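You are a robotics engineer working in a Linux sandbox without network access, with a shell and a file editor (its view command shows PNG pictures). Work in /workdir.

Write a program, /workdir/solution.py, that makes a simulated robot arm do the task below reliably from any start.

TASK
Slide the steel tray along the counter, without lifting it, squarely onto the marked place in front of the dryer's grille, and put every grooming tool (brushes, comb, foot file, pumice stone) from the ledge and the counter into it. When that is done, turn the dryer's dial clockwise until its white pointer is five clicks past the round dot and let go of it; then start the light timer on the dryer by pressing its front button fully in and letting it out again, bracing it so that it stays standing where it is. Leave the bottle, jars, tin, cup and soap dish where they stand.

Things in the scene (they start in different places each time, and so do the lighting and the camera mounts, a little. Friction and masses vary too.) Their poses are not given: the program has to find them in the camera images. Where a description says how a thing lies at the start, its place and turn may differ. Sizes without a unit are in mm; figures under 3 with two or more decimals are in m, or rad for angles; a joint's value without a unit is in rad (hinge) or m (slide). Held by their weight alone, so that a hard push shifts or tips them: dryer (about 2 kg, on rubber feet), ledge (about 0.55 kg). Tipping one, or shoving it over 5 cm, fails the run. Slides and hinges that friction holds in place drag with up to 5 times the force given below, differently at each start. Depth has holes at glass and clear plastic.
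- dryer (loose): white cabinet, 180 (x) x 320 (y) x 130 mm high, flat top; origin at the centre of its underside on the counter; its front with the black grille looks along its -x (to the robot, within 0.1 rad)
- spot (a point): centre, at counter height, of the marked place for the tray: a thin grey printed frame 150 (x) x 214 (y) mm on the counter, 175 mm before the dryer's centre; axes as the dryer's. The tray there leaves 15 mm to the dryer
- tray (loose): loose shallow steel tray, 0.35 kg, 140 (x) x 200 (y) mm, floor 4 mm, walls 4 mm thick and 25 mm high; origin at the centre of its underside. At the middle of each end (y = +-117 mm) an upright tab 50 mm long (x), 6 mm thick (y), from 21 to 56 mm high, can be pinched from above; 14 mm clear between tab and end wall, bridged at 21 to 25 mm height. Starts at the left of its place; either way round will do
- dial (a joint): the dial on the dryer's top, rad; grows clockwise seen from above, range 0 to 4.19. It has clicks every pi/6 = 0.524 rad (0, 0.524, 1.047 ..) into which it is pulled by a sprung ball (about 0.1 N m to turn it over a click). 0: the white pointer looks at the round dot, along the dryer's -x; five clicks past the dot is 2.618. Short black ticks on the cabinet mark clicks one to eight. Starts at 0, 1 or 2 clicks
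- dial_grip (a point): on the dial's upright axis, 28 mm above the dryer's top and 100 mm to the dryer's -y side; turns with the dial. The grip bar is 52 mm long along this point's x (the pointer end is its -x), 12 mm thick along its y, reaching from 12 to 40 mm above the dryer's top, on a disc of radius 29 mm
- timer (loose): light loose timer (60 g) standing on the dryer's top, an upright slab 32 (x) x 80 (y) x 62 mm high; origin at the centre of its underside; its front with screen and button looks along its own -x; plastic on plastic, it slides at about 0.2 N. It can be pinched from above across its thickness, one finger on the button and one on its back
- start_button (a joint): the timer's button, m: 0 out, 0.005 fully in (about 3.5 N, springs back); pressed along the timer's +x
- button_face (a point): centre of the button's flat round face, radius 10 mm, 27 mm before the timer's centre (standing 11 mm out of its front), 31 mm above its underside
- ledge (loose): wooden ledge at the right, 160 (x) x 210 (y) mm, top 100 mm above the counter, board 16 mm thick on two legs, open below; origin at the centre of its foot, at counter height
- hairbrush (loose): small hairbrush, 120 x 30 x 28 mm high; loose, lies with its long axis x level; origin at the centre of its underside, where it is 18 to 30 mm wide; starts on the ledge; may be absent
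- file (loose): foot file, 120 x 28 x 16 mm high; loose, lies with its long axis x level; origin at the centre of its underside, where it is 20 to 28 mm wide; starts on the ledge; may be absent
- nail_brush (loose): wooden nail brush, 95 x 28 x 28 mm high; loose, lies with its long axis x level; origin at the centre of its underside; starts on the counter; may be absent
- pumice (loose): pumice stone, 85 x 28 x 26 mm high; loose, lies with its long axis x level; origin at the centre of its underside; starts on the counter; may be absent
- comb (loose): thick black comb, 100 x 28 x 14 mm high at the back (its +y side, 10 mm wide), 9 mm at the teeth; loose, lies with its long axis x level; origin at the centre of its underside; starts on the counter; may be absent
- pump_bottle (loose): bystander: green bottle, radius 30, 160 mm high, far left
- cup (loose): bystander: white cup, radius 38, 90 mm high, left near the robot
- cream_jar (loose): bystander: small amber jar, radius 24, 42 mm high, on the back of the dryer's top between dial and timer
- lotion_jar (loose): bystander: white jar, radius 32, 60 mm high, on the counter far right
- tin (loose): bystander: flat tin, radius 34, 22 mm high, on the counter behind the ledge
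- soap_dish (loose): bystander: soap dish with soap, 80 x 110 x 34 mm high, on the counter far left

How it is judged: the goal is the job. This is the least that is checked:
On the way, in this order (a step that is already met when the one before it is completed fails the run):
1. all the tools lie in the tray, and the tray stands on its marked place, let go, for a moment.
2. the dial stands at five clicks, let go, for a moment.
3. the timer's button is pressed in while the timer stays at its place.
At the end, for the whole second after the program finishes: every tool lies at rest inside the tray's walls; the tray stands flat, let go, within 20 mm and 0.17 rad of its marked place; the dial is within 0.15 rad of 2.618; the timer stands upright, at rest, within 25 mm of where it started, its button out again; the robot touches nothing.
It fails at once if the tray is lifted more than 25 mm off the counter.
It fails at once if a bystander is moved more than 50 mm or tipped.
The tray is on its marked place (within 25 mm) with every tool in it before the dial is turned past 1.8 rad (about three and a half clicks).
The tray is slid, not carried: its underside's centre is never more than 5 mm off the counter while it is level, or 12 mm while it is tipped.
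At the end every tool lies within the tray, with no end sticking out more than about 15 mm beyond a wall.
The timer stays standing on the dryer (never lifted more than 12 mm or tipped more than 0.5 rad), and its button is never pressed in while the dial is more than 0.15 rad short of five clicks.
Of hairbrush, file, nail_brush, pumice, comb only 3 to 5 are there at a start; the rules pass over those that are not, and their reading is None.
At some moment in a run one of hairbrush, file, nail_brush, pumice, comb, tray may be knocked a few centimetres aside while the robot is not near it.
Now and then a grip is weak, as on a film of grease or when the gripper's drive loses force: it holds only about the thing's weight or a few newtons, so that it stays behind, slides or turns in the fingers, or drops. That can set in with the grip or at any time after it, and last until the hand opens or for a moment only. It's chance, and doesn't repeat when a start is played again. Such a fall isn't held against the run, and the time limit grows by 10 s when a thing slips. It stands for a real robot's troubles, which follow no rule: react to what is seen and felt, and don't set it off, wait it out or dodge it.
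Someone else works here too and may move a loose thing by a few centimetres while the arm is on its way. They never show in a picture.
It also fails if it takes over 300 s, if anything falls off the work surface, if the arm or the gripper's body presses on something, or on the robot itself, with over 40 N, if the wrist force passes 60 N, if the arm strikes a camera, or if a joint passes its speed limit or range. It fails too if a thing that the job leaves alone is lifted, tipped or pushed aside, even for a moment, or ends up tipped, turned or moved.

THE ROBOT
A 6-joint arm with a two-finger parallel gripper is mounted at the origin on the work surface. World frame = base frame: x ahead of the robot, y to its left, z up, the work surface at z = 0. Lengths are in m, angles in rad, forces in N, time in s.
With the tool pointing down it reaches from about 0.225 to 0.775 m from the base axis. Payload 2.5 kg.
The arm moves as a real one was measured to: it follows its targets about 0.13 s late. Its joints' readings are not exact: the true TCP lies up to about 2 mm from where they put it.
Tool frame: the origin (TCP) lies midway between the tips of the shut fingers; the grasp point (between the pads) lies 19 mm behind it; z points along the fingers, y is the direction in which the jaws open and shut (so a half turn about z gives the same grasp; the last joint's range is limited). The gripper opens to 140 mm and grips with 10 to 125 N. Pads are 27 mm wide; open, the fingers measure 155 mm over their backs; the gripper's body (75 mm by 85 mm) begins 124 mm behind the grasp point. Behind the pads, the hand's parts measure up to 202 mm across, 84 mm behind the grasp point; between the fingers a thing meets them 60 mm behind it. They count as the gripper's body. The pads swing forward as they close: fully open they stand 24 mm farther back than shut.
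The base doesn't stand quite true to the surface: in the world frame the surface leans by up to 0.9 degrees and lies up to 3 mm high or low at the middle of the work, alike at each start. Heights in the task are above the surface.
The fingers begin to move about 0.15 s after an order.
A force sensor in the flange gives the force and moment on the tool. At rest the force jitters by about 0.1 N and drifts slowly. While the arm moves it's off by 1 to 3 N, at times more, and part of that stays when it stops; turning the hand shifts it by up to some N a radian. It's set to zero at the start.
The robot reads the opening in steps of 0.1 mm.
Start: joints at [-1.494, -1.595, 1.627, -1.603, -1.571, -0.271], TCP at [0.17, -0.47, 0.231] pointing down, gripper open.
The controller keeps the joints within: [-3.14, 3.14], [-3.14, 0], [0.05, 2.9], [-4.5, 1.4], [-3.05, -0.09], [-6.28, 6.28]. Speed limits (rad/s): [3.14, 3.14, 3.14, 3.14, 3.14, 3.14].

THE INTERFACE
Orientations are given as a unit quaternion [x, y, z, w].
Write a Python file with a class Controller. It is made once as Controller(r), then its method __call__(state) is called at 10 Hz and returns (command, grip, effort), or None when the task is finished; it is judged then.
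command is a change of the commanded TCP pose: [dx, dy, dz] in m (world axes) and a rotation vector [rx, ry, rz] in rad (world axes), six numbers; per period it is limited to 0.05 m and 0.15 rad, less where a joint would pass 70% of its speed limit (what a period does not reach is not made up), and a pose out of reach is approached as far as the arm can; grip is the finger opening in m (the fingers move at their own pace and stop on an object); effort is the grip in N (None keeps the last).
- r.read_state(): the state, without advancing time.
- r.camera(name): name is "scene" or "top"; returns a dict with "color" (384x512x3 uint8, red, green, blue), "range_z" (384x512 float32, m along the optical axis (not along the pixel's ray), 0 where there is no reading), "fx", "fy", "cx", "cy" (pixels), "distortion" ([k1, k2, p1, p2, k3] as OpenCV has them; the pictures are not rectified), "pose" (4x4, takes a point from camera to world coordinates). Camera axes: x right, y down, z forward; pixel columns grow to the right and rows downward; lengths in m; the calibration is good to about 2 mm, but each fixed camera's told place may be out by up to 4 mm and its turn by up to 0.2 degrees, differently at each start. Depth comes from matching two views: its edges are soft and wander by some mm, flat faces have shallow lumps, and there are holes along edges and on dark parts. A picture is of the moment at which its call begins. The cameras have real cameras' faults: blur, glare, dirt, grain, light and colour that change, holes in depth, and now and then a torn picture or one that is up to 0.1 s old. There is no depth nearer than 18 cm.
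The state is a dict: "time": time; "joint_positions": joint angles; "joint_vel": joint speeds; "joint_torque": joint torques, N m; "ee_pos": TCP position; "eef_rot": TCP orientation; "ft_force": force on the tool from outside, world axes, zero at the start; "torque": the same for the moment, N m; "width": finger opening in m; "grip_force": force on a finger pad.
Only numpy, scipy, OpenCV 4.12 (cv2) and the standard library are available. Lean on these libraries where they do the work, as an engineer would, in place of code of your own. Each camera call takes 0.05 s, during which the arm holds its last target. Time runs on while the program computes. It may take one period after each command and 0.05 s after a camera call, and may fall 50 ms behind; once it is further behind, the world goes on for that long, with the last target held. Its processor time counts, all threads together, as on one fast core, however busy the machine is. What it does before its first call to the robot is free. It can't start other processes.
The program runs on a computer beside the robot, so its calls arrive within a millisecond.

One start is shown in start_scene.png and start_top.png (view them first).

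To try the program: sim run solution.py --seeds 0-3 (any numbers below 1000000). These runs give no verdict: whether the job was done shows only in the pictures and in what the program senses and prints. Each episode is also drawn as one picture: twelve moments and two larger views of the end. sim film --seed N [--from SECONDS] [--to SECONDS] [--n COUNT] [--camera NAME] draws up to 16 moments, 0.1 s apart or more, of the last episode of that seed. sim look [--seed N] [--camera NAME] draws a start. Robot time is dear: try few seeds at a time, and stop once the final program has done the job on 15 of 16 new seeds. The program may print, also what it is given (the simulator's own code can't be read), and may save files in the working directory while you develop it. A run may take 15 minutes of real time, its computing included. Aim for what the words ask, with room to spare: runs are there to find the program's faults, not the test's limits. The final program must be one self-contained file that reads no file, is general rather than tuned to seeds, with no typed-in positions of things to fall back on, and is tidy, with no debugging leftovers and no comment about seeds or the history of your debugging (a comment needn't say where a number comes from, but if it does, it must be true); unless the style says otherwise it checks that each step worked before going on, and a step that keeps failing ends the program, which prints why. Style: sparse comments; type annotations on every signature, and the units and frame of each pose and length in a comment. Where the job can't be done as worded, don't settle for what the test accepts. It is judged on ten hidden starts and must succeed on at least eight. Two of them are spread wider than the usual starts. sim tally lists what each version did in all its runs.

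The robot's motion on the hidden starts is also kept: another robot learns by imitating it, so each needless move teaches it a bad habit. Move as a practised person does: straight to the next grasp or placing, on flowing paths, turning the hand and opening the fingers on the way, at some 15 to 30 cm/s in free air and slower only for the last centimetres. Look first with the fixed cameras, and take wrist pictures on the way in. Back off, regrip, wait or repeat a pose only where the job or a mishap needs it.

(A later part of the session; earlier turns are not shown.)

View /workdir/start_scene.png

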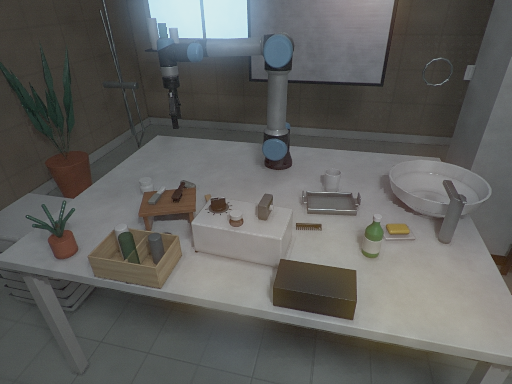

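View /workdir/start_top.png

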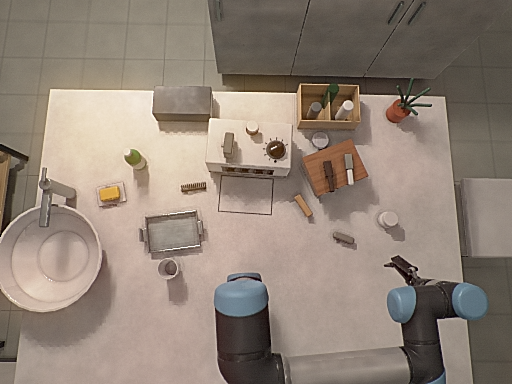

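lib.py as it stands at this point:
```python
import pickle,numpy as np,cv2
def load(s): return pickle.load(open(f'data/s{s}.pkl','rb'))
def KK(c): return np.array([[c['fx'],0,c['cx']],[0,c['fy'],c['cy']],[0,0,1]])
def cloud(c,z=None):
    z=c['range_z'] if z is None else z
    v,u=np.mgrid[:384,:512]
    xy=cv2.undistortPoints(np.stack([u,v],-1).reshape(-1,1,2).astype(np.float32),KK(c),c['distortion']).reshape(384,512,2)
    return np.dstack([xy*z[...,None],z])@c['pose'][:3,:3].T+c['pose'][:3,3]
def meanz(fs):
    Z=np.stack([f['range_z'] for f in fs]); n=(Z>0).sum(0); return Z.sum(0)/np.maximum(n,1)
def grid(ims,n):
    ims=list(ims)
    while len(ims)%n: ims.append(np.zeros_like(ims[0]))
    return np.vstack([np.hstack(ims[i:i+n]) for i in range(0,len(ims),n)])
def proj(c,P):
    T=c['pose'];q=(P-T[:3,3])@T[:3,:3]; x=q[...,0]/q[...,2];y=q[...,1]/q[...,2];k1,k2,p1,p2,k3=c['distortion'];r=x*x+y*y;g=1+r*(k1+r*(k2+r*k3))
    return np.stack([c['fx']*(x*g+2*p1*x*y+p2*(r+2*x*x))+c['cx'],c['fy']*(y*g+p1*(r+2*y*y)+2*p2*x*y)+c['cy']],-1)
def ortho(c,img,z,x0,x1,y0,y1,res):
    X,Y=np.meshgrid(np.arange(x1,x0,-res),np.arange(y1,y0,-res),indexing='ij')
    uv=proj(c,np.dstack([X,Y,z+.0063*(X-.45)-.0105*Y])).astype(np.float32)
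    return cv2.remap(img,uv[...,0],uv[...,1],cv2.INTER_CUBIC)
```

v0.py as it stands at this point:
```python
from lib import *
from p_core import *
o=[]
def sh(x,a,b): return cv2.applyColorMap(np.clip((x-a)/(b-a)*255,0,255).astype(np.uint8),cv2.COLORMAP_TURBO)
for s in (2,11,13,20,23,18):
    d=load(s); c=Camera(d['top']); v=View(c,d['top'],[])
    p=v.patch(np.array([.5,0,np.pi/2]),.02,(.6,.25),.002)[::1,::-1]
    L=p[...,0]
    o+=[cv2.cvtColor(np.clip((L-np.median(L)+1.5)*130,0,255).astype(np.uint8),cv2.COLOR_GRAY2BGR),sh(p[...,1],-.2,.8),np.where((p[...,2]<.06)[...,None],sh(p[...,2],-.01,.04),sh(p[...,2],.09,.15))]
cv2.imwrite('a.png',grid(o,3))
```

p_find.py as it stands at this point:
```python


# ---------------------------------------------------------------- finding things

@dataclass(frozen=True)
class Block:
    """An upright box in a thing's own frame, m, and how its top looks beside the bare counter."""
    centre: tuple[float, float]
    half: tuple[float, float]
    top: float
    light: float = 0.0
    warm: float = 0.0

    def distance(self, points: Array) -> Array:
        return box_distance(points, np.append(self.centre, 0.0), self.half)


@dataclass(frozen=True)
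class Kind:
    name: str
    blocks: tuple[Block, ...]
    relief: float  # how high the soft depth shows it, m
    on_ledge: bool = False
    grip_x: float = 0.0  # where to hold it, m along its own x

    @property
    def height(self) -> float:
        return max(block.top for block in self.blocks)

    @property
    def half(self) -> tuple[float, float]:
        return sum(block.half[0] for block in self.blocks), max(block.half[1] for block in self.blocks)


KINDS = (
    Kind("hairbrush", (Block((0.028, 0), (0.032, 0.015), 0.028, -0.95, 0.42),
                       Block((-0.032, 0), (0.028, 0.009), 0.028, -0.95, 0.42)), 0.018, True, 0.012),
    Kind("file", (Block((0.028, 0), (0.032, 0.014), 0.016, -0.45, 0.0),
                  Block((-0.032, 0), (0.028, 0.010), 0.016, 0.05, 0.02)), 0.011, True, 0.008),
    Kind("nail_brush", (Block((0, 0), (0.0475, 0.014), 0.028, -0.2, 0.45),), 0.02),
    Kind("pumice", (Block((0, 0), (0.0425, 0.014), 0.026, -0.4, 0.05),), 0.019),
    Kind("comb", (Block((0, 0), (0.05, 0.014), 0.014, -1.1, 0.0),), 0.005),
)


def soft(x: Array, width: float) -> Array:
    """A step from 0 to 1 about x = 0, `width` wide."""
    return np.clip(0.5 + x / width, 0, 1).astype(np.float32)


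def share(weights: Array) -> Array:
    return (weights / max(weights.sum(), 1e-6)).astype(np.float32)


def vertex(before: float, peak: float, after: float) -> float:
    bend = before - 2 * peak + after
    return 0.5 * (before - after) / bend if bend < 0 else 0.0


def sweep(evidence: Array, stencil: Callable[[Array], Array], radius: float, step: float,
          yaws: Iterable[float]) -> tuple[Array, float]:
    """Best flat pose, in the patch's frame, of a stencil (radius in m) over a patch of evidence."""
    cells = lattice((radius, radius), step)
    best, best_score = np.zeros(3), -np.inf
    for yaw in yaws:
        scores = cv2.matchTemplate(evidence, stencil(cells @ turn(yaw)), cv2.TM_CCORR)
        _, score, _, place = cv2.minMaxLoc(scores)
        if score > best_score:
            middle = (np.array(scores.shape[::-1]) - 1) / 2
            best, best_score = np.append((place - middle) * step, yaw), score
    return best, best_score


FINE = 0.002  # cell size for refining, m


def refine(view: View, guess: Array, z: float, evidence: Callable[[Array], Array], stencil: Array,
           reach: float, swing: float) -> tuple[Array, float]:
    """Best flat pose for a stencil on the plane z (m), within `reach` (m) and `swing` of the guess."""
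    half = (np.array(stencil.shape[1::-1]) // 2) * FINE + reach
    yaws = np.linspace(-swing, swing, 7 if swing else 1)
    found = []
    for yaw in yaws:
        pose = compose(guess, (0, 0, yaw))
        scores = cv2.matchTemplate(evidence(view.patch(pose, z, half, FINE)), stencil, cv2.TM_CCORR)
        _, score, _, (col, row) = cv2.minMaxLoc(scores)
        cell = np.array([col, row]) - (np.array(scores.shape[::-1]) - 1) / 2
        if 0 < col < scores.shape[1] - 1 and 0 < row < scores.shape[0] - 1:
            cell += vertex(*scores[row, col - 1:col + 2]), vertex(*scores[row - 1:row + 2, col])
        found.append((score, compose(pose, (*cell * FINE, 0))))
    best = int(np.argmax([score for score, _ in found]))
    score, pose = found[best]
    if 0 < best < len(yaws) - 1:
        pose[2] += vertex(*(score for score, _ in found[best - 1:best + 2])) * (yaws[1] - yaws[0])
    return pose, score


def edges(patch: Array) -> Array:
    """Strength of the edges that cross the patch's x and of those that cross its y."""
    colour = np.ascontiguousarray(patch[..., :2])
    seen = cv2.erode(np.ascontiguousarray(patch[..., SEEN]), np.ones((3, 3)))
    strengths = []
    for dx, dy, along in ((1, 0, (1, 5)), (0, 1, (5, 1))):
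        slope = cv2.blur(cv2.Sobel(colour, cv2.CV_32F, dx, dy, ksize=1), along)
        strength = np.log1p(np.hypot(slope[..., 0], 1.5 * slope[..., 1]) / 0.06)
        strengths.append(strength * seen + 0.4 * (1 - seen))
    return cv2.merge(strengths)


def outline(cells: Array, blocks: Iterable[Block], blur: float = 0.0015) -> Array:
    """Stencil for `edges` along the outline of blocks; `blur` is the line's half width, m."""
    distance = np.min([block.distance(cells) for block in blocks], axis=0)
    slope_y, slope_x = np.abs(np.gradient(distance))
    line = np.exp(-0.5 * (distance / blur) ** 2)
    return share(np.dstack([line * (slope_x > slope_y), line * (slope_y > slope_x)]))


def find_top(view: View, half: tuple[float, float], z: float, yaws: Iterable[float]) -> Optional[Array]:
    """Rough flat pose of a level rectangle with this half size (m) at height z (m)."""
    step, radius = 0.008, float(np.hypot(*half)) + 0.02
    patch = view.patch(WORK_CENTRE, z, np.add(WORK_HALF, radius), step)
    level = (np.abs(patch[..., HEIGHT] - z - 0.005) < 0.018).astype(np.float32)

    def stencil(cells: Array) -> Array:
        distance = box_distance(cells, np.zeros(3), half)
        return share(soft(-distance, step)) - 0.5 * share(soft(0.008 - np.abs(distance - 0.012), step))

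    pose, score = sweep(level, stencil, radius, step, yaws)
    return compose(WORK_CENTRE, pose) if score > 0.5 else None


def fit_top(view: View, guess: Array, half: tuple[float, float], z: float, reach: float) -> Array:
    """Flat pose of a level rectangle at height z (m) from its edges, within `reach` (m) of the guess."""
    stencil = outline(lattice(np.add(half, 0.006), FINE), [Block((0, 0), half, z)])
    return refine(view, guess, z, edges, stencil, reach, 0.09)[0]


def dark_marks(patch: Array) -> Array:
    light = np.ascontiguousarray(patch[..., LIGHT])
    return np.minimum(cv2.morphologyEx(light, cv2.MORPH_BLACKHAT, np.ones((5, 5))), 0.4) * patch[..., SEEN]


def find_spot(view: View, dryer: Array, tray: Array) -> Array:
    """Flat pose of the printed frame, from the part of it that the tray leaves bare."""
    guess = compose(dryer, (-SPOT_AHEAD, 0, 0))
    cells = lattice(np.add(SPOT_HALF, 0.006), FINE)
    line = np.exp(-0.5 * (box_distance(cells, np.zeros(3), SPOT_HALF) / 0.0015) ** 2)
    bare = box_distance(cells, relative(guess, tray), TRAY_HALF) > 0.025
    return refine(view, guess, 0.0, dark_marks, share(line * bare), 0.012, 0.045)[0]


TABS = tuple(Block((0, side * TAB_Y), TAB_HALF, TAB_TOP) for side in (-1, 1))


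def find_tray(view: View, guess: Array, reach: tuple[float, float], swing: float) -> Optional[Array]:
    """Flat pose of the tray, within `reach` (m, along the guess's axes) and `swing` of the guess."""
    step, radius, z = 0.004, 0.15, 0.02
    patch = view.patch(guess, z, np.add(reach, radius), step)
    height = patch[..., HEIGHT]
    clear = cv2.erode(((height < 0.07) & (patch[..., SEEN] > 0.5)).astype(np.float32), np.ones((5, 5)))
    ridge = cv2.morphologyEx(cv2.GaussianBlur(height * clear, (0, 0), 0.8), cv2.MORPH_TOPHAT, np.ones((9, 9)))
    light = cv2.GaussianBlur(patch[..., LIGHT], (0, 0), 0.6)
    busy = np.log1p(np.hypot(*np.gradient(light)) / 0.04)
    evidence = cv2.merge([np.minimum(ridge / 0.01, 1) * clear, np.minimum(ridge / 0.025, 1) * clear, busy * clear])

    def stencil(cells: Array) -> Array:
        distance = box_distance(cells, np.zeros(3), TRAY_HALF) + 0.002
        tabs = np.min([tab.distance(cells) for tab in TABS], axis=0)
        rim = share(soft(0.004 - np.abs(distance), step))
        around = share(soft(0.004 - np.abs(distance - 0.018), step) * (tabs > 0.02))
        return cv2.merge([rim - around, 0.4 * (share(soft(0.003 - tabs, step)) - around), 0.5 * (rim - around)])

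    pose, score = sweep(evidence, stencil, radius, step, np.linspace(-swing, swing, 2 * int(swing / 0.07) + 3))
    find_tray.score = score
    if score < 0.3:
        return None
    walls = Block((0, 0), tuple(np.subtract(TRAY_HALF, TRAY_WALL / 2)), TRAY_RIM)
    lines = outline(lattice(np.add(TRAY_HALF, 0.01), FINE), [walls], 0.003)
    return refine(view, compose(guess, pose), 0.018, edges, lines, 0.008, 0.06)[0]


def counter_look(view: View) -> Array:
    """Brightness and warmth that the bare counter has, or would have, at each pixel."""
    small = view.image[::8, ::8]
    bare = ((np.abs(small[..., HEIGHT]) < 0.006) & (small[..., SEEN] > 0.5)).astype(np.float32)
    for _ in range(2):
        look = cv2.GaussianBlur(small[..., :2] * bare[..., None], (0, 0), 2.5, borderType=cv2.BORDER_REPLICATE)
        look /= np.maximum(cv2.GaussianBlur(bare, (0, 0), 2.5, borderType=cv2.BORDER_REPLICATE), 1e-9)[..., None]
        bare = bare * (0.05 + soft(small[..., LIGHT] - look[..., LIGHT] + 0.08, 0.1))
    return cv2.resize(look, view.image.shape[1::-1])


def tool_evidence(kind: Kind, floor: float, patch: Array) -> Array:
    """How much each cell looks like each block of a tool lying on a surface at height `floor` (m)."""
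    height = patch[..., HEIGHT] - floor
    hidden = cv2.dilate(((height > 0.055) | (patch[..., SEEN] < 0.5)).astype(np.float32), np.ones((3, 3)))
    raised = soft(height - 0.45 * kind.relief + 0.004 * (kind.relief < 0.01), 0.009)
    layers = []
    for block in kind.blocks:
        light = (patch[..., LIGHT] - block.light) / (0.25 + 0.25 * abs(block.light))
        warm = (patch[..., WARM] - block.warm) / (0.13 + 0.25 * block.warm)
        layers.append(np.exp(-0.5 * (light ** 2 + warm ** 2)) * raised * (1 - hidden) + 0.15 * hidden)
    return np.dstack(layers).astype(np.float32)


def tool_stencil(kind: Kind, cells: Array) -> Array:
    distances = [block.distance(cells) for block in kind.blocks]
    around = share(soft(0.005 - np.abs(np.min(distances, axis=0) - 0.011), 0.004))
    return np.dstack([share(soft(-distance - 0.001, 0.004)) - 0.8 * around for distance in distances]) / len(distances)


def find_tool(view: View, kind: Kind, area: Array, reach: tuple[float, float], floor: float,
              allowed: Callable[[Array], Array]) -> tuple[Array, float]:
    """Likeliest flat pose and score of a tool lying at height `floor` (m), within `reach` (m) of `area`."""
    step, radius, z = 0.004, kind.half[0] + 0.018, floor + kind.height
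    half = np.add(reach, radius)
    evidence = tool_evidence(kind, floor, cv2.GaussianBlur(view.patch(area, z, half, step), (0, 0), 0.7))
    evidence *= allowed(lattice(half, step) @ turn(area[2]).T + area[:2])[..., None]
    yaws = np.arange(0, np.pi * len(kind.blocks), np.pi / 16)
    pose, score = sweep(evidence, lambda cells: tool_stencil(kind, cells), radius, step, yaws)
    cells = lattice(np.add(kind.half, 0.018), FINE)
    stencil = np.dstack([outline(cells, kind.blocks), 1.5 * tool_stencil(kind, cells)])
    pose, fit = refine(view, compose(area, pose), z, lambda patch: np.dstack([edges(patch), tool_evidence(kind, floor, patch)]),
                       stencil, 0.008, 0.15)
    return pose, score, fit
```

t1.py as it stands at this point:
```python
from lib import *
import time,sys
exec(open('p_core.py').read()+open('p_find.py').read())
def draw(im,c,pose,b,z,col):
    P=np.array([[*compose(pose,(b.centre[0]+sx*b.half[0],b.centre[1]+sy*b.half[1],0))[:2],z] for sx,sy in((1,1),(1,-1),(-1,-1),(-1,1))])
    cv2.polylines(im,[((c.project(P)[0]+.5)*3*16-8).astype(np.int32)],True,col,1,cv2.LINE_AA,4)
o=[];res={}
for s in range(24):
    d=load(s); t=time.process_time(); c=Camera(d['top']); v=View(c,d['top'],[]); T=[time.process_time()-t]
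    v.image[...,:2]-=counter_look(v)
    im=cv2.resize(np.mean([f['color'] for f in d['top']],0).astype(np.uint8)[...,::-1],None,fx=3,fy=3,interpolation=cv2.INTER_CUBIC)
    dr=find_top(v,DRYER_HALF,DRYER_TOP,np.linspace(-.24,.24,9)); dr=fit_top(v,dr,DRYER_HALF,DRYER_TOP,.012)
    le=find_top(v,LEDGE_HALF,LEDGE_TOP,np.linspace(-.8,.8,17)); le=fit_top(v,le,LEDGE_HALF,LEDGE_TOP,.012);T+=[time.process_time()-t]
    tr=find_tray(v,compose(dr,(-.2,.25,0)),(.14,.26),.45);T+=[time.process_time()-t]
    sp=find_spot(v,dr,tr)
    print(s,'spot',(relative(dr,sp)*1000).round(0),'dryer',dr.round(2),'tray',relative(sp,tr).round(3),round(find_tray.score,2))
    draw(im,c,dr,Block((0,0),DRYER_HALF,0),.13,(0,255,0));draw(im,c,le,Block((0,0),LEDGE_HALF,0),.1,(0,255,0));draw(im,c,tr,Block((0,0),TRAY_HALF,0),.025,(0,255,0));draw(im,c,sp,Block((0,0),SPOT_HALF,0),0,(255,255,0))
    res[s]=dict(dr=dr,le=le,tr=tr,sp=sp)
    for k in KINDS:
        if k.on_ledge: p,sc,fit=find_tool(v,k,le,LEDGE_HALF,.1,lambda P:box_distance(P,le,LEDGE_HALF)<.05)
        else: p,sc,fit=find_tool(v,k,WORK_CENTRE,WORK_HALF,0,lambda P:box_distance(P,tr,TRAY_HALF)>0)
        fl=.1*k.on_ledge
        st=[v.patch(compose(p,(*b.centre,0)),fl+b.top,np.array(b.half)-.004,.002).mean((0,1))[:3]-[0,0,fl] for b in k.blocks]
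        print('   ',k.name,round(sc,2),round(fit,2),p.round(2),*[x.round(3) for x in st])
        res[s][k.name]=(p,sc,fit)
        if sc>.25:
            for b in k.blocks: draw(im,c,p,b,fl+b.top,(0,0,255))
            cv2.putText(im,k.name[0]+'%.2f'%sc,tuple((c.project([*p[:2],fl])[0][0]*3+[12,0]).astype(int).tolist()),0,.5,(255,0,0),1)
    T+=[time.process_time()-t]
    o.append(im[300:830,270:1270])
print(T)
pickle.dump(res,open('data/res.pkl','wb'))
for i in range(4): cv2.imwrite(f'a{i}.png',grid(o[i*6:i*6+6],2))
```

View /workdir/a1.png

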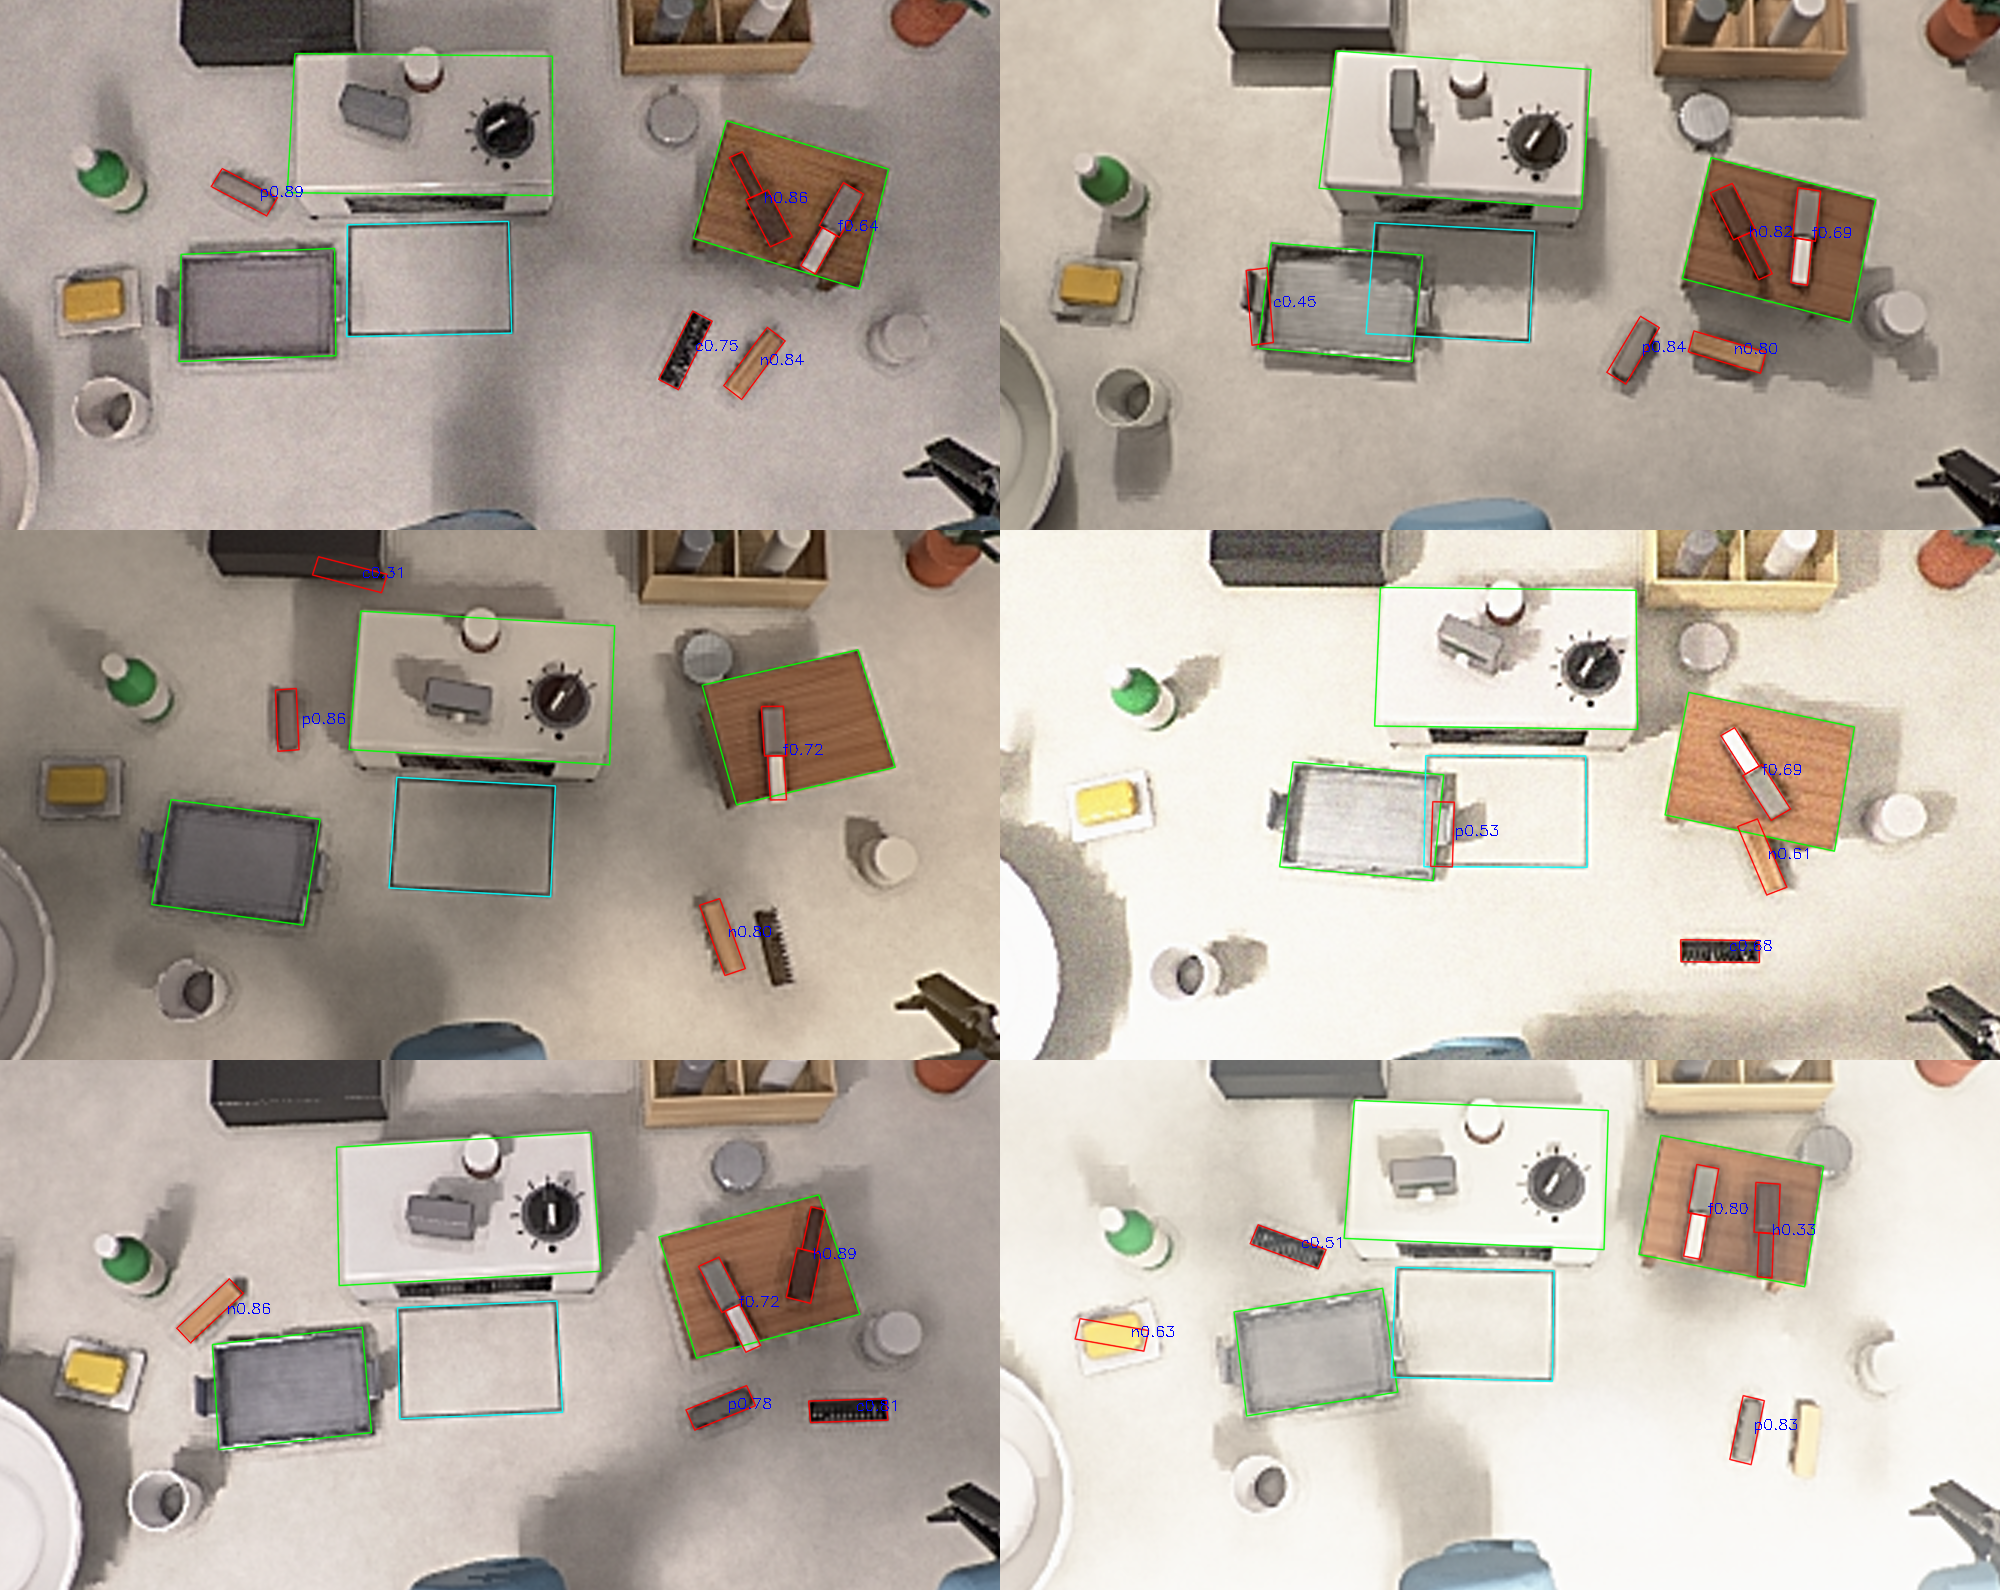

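```bash
cd /workdir; python3 - <<'E'
s=open('p_find.py').read()
s=s[:s.index('def tool_evidence')]
s=s.replace('''0.028, -0.95, 0.42),
''','''0.028, -0.85, 0.32),
''').replace('0.028, -0.95, 0.42)), 0.018','0.028, -0.85, 0.32)), 0.023').replace('0.016, -0.45, 0.0)','0.016, -0.3, 0.01)').replace('0.016, 0.05, 0.02)), 0.011','0.016, 0.15, -0.04)), 0.012').replace('-0.2, 0.45),), 0.02)','-0.22, 0.38),), 0.023)').replace('0.05),), 0.019','0.05),), 0.021').replace('-1.1, 0.0),), 0.005','-1.2, 0.04),), 0.007')
s+='''@dataclass(eq=False)
class Tool:
    kind: Kind
    pose: Array  # flat pose
    floor: float  # height of what it lies on, m
    score: float = 0.0

    def distance(self, points: Array) -> Array:
        return box_distance(points, self.pose, self.kind.half)


def tool_evidence(kind: Kind, floor: float, patch: Array, masked: Array) -> Array:
    """Per cell: whether it stands above `floor` (m), and whether it looks like each block of the tool."""
    height = patch[..., HEIGHT] - floor
    hidden = cv2.dilate(((height > 0.05) | (patch[..., SEEN] < 0.5)).astype(np.float32), np.ones((3, 3)))
    hidden = np.maximum(hidden, masked)
    raised = soft(height - 0.5 * kind.relief, max(0.6 * kind.relief, 0.008))
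    fitting = soft(height + 0.012, 0.008) * soft(kind.relief + 0.014 - height, 0.012)
    layers = [raised]
    for block in kind.blocks:
        light = (patch[..., LIGHT] - block.light) / (0.25 + 0.2 * abs(block.light))
        warm = (patch[..., WARM] - block.warm) / (0.1 + 0.25 * abs(block.warm) + 0.18 * block.light ** 2)
        layers.append(np.exp(-0.5 * (light ** 2 + warm ** 2)) * fitting * (0.4 + 0.6 * raised))
    return (np.dstack(layers) * (1 - hidden[..., None]) + 0.3 * hidden[..., None]).astype(np.float32)


def tool_stencil(kind: Kind, cells: Array) -> Array:
    distances = [block.distance(cells) for block in kind.blocks]
    nearest = np.min(distances, axis=0)
    around = share(soft(0.005 - np.abs(nearest - 0.012), 0.004))
    weight = min(kind.relief / 0.03, 0.5)
    looks = [(share(soft(-distance - 0.001, 0.004)) - 0.7 * around) * (1 - weight) / len(distances)
             for distance in distances]
    return np.dstack([weight * (share(soft(-nearest - 0.002, 0.004)) - around), *looks])


def find_tool(view: View, kind: Kind, area: Array, reach: tuple[float, float], floor: float,
              masked: Callable[[Array], Array]) -> Tool:
    """The likeliest place of a tool lying at height `floor` (m), within `reach` (m) of flat pose `area`.

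    `masked` tells which points (m) are taken by other things.
    """
    step, radius, z = 0.004, kind.half[0] + 0.018, floor + kind.height

    def evidence(patch: Array, pose: Array, cell: float) -> Array:
        cells = lattice(np.array(patch.shape[1::-1]) // 2 * cell, cell) @ turn(pose[2]).T + pose[:2]
        return tool_evidence(kind, floor, cv2.GaussianBlur(patch, (0, 0), 0.002 / cell), masked(cells))

    coarse = evidence(view.patch(area, z, np.add(reach, radius), step), area, step)
    yaws = np.arange(0, np.pi * len(kind.blocks), np.pi / 16)
    pose, score = sweep(coarse, lambda cells: tool_stencil(kind, cells), radius, step, yaws)
    pose = compose(area, pose)
    cells = lattice(np.add(kind.half, 0.018), FINE)
    stencil = np.dstack([0.25 * outline(cells, kind.blocks), 0.6 * tool_stencil(kind, cells)])
    pose, fit = refine(view, pose, z, lambda patch: np.dstack([edges(patch), evidence(patch, pose, FINE)]),
                       stencil, 0.008, 0.15)
    t=Tool(kind, pose, floor, fit); t.coarse=score
    return t
'''
open('p_find.py','w').write(s)
s=open('t1.py').read()
a=s.index('    for k in KINDS');b=s.index("    T+=[time.process_time()-t]\n    o.")
s=s[:a]+'''    found=[]
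    def masked(P):
        m=(box_distance(P,tr,TRAY_HALF)<.004)|(box_distance(P,tr,(.03,.135))<0)
        for q in found: m|=q.distance(P)<.004
        return m
    for k in [KINDS[i] for i in (1,0,2,3,4)]:
        if k.on_ledge: q=find_tool(v,k,le,LEDGE_HALF,.1,masked)
        else: q=find_tool(v,k,WORK_CENTRE,WORK_HALF,0,masked)
        p,sc,fl=q.pose,q.score,q.floor
        print('   ',k.name,round(sc,2),round(q.coarse,2),p.round(2))
        res[s][k.name]=(p,sc)
        if sc>.5: found.append(q)
        if sc>.4:
            for b in k.blocks: draw(im,c,p,b,fl+b.top,(0,0,255))
            cv2.putText(im,k.name[0]+'%.2f'%sc,tuple((c.project([*p[:2],fl])[0][0]*3+[12,0]).astype(int).tolist()),0,.5,(255,0,0),1)
'''+s[b:]
open('t1.py','w').write(s)
E
cat > t1.sh <<'E'
python3 t1.py > log.txt; tail -1 log.txt; for k in hairbrush file nail pumice comb; do echo $k; awk -v k=$k '/spot/{s=$1} $1~k{print s,$0}' log.txt | sort -k3 -n | head -${1:-10}; done
E
sh t1.sh
```

```text
[0.03358353100000144, 0.0908432949999991, 0.16948345900000206, 0.6723996000000021]
hairbrush
13     hairbrush 0.42 0.21 [ 0.58 -0.32  0.13]
1     hairbrush 0.45 0.2 [ 0.48 -0.44  0.68]
17     hairbrush 0.45 0.2 [ 0.55 -0.41  3.5 ]
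4     hairbrush 0.46 0.22 [ 0.6  -0.24  3.92]
8     hairbrush 0.5 0.22 [ 0.54 -0.35  3.25]
15     hairbrush 0.53 0.23 [ 0.56 -0.29  3.4 ]
9     hairbrush 0.64 0.22 [ 0.53 -0.31  3.68]
11     hairbrush 0.7 0.7 [ 0.58 -0.33 -0.07]
3     hairbrush 0.79 0.8 [ 0.54 -0.44  2.81]
19     hairbrush 0.82 0.79 [ 0.57 -0.31 -0.35]
file
13     file 0.53 0.4 [ 0.59 -0.33  0.12]
17     file 0.55 0.36 [ 0.55 -0.41  0.29]
4     file 0.59 0.39 [ 0.61 -0.25  0.73]
1     file 0.61 0.39 [ 0.49 -0.45  3.9 ]
20     file 0.95 0.71 [ 0.48 -0.31  6.04]
18     file 0.98 0.73 [ 0.56 -0.38  6.07]
19     file 0.98 0.77 [ 0.56 -0.39 -0.02]
15     file 0.99 0.8 [ 0.56 -0.29  0.28]
23     file 0.99 0.73 [ 0.47 -0.47 -0.5 ]
10     file 1.0 0.8 [ 0.51 -0.28  0.4 ]
nail
20     nail_brush 0.54 0.43 [0.42 0.45 1.15]
5     nail_brush 0.61 0.5 [0.45 0.51 1.92]
11     nail_brush 0.7 0.63 [ 0.33 -0.39  2.97]
9     nail_brush 0.7 0.58 [ 0.44 -0.34  0.44]
16     nail_brush 0.89 0.8 [0.63 0.31 0.37]
22     nail_brush 0.9 0.85 [ 0.4  -0.46  0.65]
0     nail_brush 0.93 0.83 [0.61 0.28 0.22]
17     nail_brush 0.93 0.88 [ 0.46 -0.44  1.18]
1     nail_brush 0.94 0.87 [0.56 0.28 1.66]
10     nail_brush 0.94 0.85 [0.54 0.39 2.32]
pumice
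19     pumice 0.35 0.42 [0.32 0.62 0.89]
23     pumice 0.36 0.4 [0.27 0.59 0.05]
12     pumice 0.41 0.41 [ 0.7  -0.22  2.1 ]
13     pumice 0.42 0.38 [ 0.81 -0.14  1.1 ]
9     pumice 0.44 0.49 [ 0.72 -0.26  1.96]
3     pumice 0.77 0.74 [0.53 0.37 2.79]
14     pumice 0.8 0.78 [ 0.42 -0.47  0.63]
18     pumice 0.81 0.8 [0.56 0.36 1.86]
5     pumice 0.81 0.8 [0.51 0.39 0.15]
8     pumice 0.81 0.78 [0.6  0.27 0.1 ]
comb
4     comb 0.36 0.24 [0.81 0.33 1.72]
7     comb 0.44 0.4 [0.8  0.29 1.32]
23     comb 0.53 0.41 [ 0.38 -0.39  0.88]
11     comb 0.74 0.39 [0.59 0.29 1.21]
1     comb 0.83 0.42 [ 0.35 -0.24 -0.09]
16     comb 0.91 0.5 [ 0.39 -0.3   2.9 ]
8     comb 0.91 0.53 [ 0.31 -0.37  0.22]
0     comb 0.92 0.63 [ 0.41 -0.33  0.11]
20     comb 0.94 0.52 [0.58 0.3  2.96]
19     comb 0.97 0.65 [ 0.32 -0.3   2.47]
```

```bash
cd /workdir; cat > v0.py <<'E'
from lib import *
exec(open('p_core.py').read()+open('p_find.py').read())
res=pickle.load(open('data/res.pkl','rb'));A=[];B=[];acc={k.name:[] for k in KINDS};TR=[]
g=lambda L,k=130:np.clip((L+1.5)*k,0,255).astype(np.uint8)
for s in range(24):
    d=load(s); c=Camera(d['top']); v=View(c,d['top'],[]); v.image[...,:2]-=counter_look(v)
    dr=compose(res[s]['sp'],(.175,0,0))
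    A.append(v.patch(compose(dr,(0,-.1,0)),.13,(.07,.07),.0005)[...,0]);B.append(v.patch(compose(dr,(0,.07,0)),.192,(.12,.11),.001)[...,0])
    TR.append(v.patch(res[s]['tr'],.025,(.09,.14),.0005))
    for k in KINDS:
        p,sc=res[s][k.name]
        if sc>.8: acc[k.name].append(v.patch(p,k.height+.1*k.on_ledge,(.08,.035),.0004)-[0,0,.1*k.on_ledge,0])
cv2.imwrite('a.png',grid([g(x) for x in B],8))
o=[]
for k,x in acc.items():
    m=np.mean(x,0); o+=[g(m[...,0]),g(m[...,1]*2.5-1.2),g(m[...,2]*60-1.3)]
m=grid(o,3); D=grid([g(np.mean(A,0))]+[g(x) for x in A[:2]],1); T=g(np.mean(TR,0)[...,0]*3)
H=m.shape[0]; pad=lambda x:np.pad(x,((0,H-x.shape[0]),(0,0)))
cv2.imwrite('b.png',np.hstack([m,pad(D),pad(T)]))
E
python3 v0.py
```

View /workdir/a.png

View /workdir/b.png

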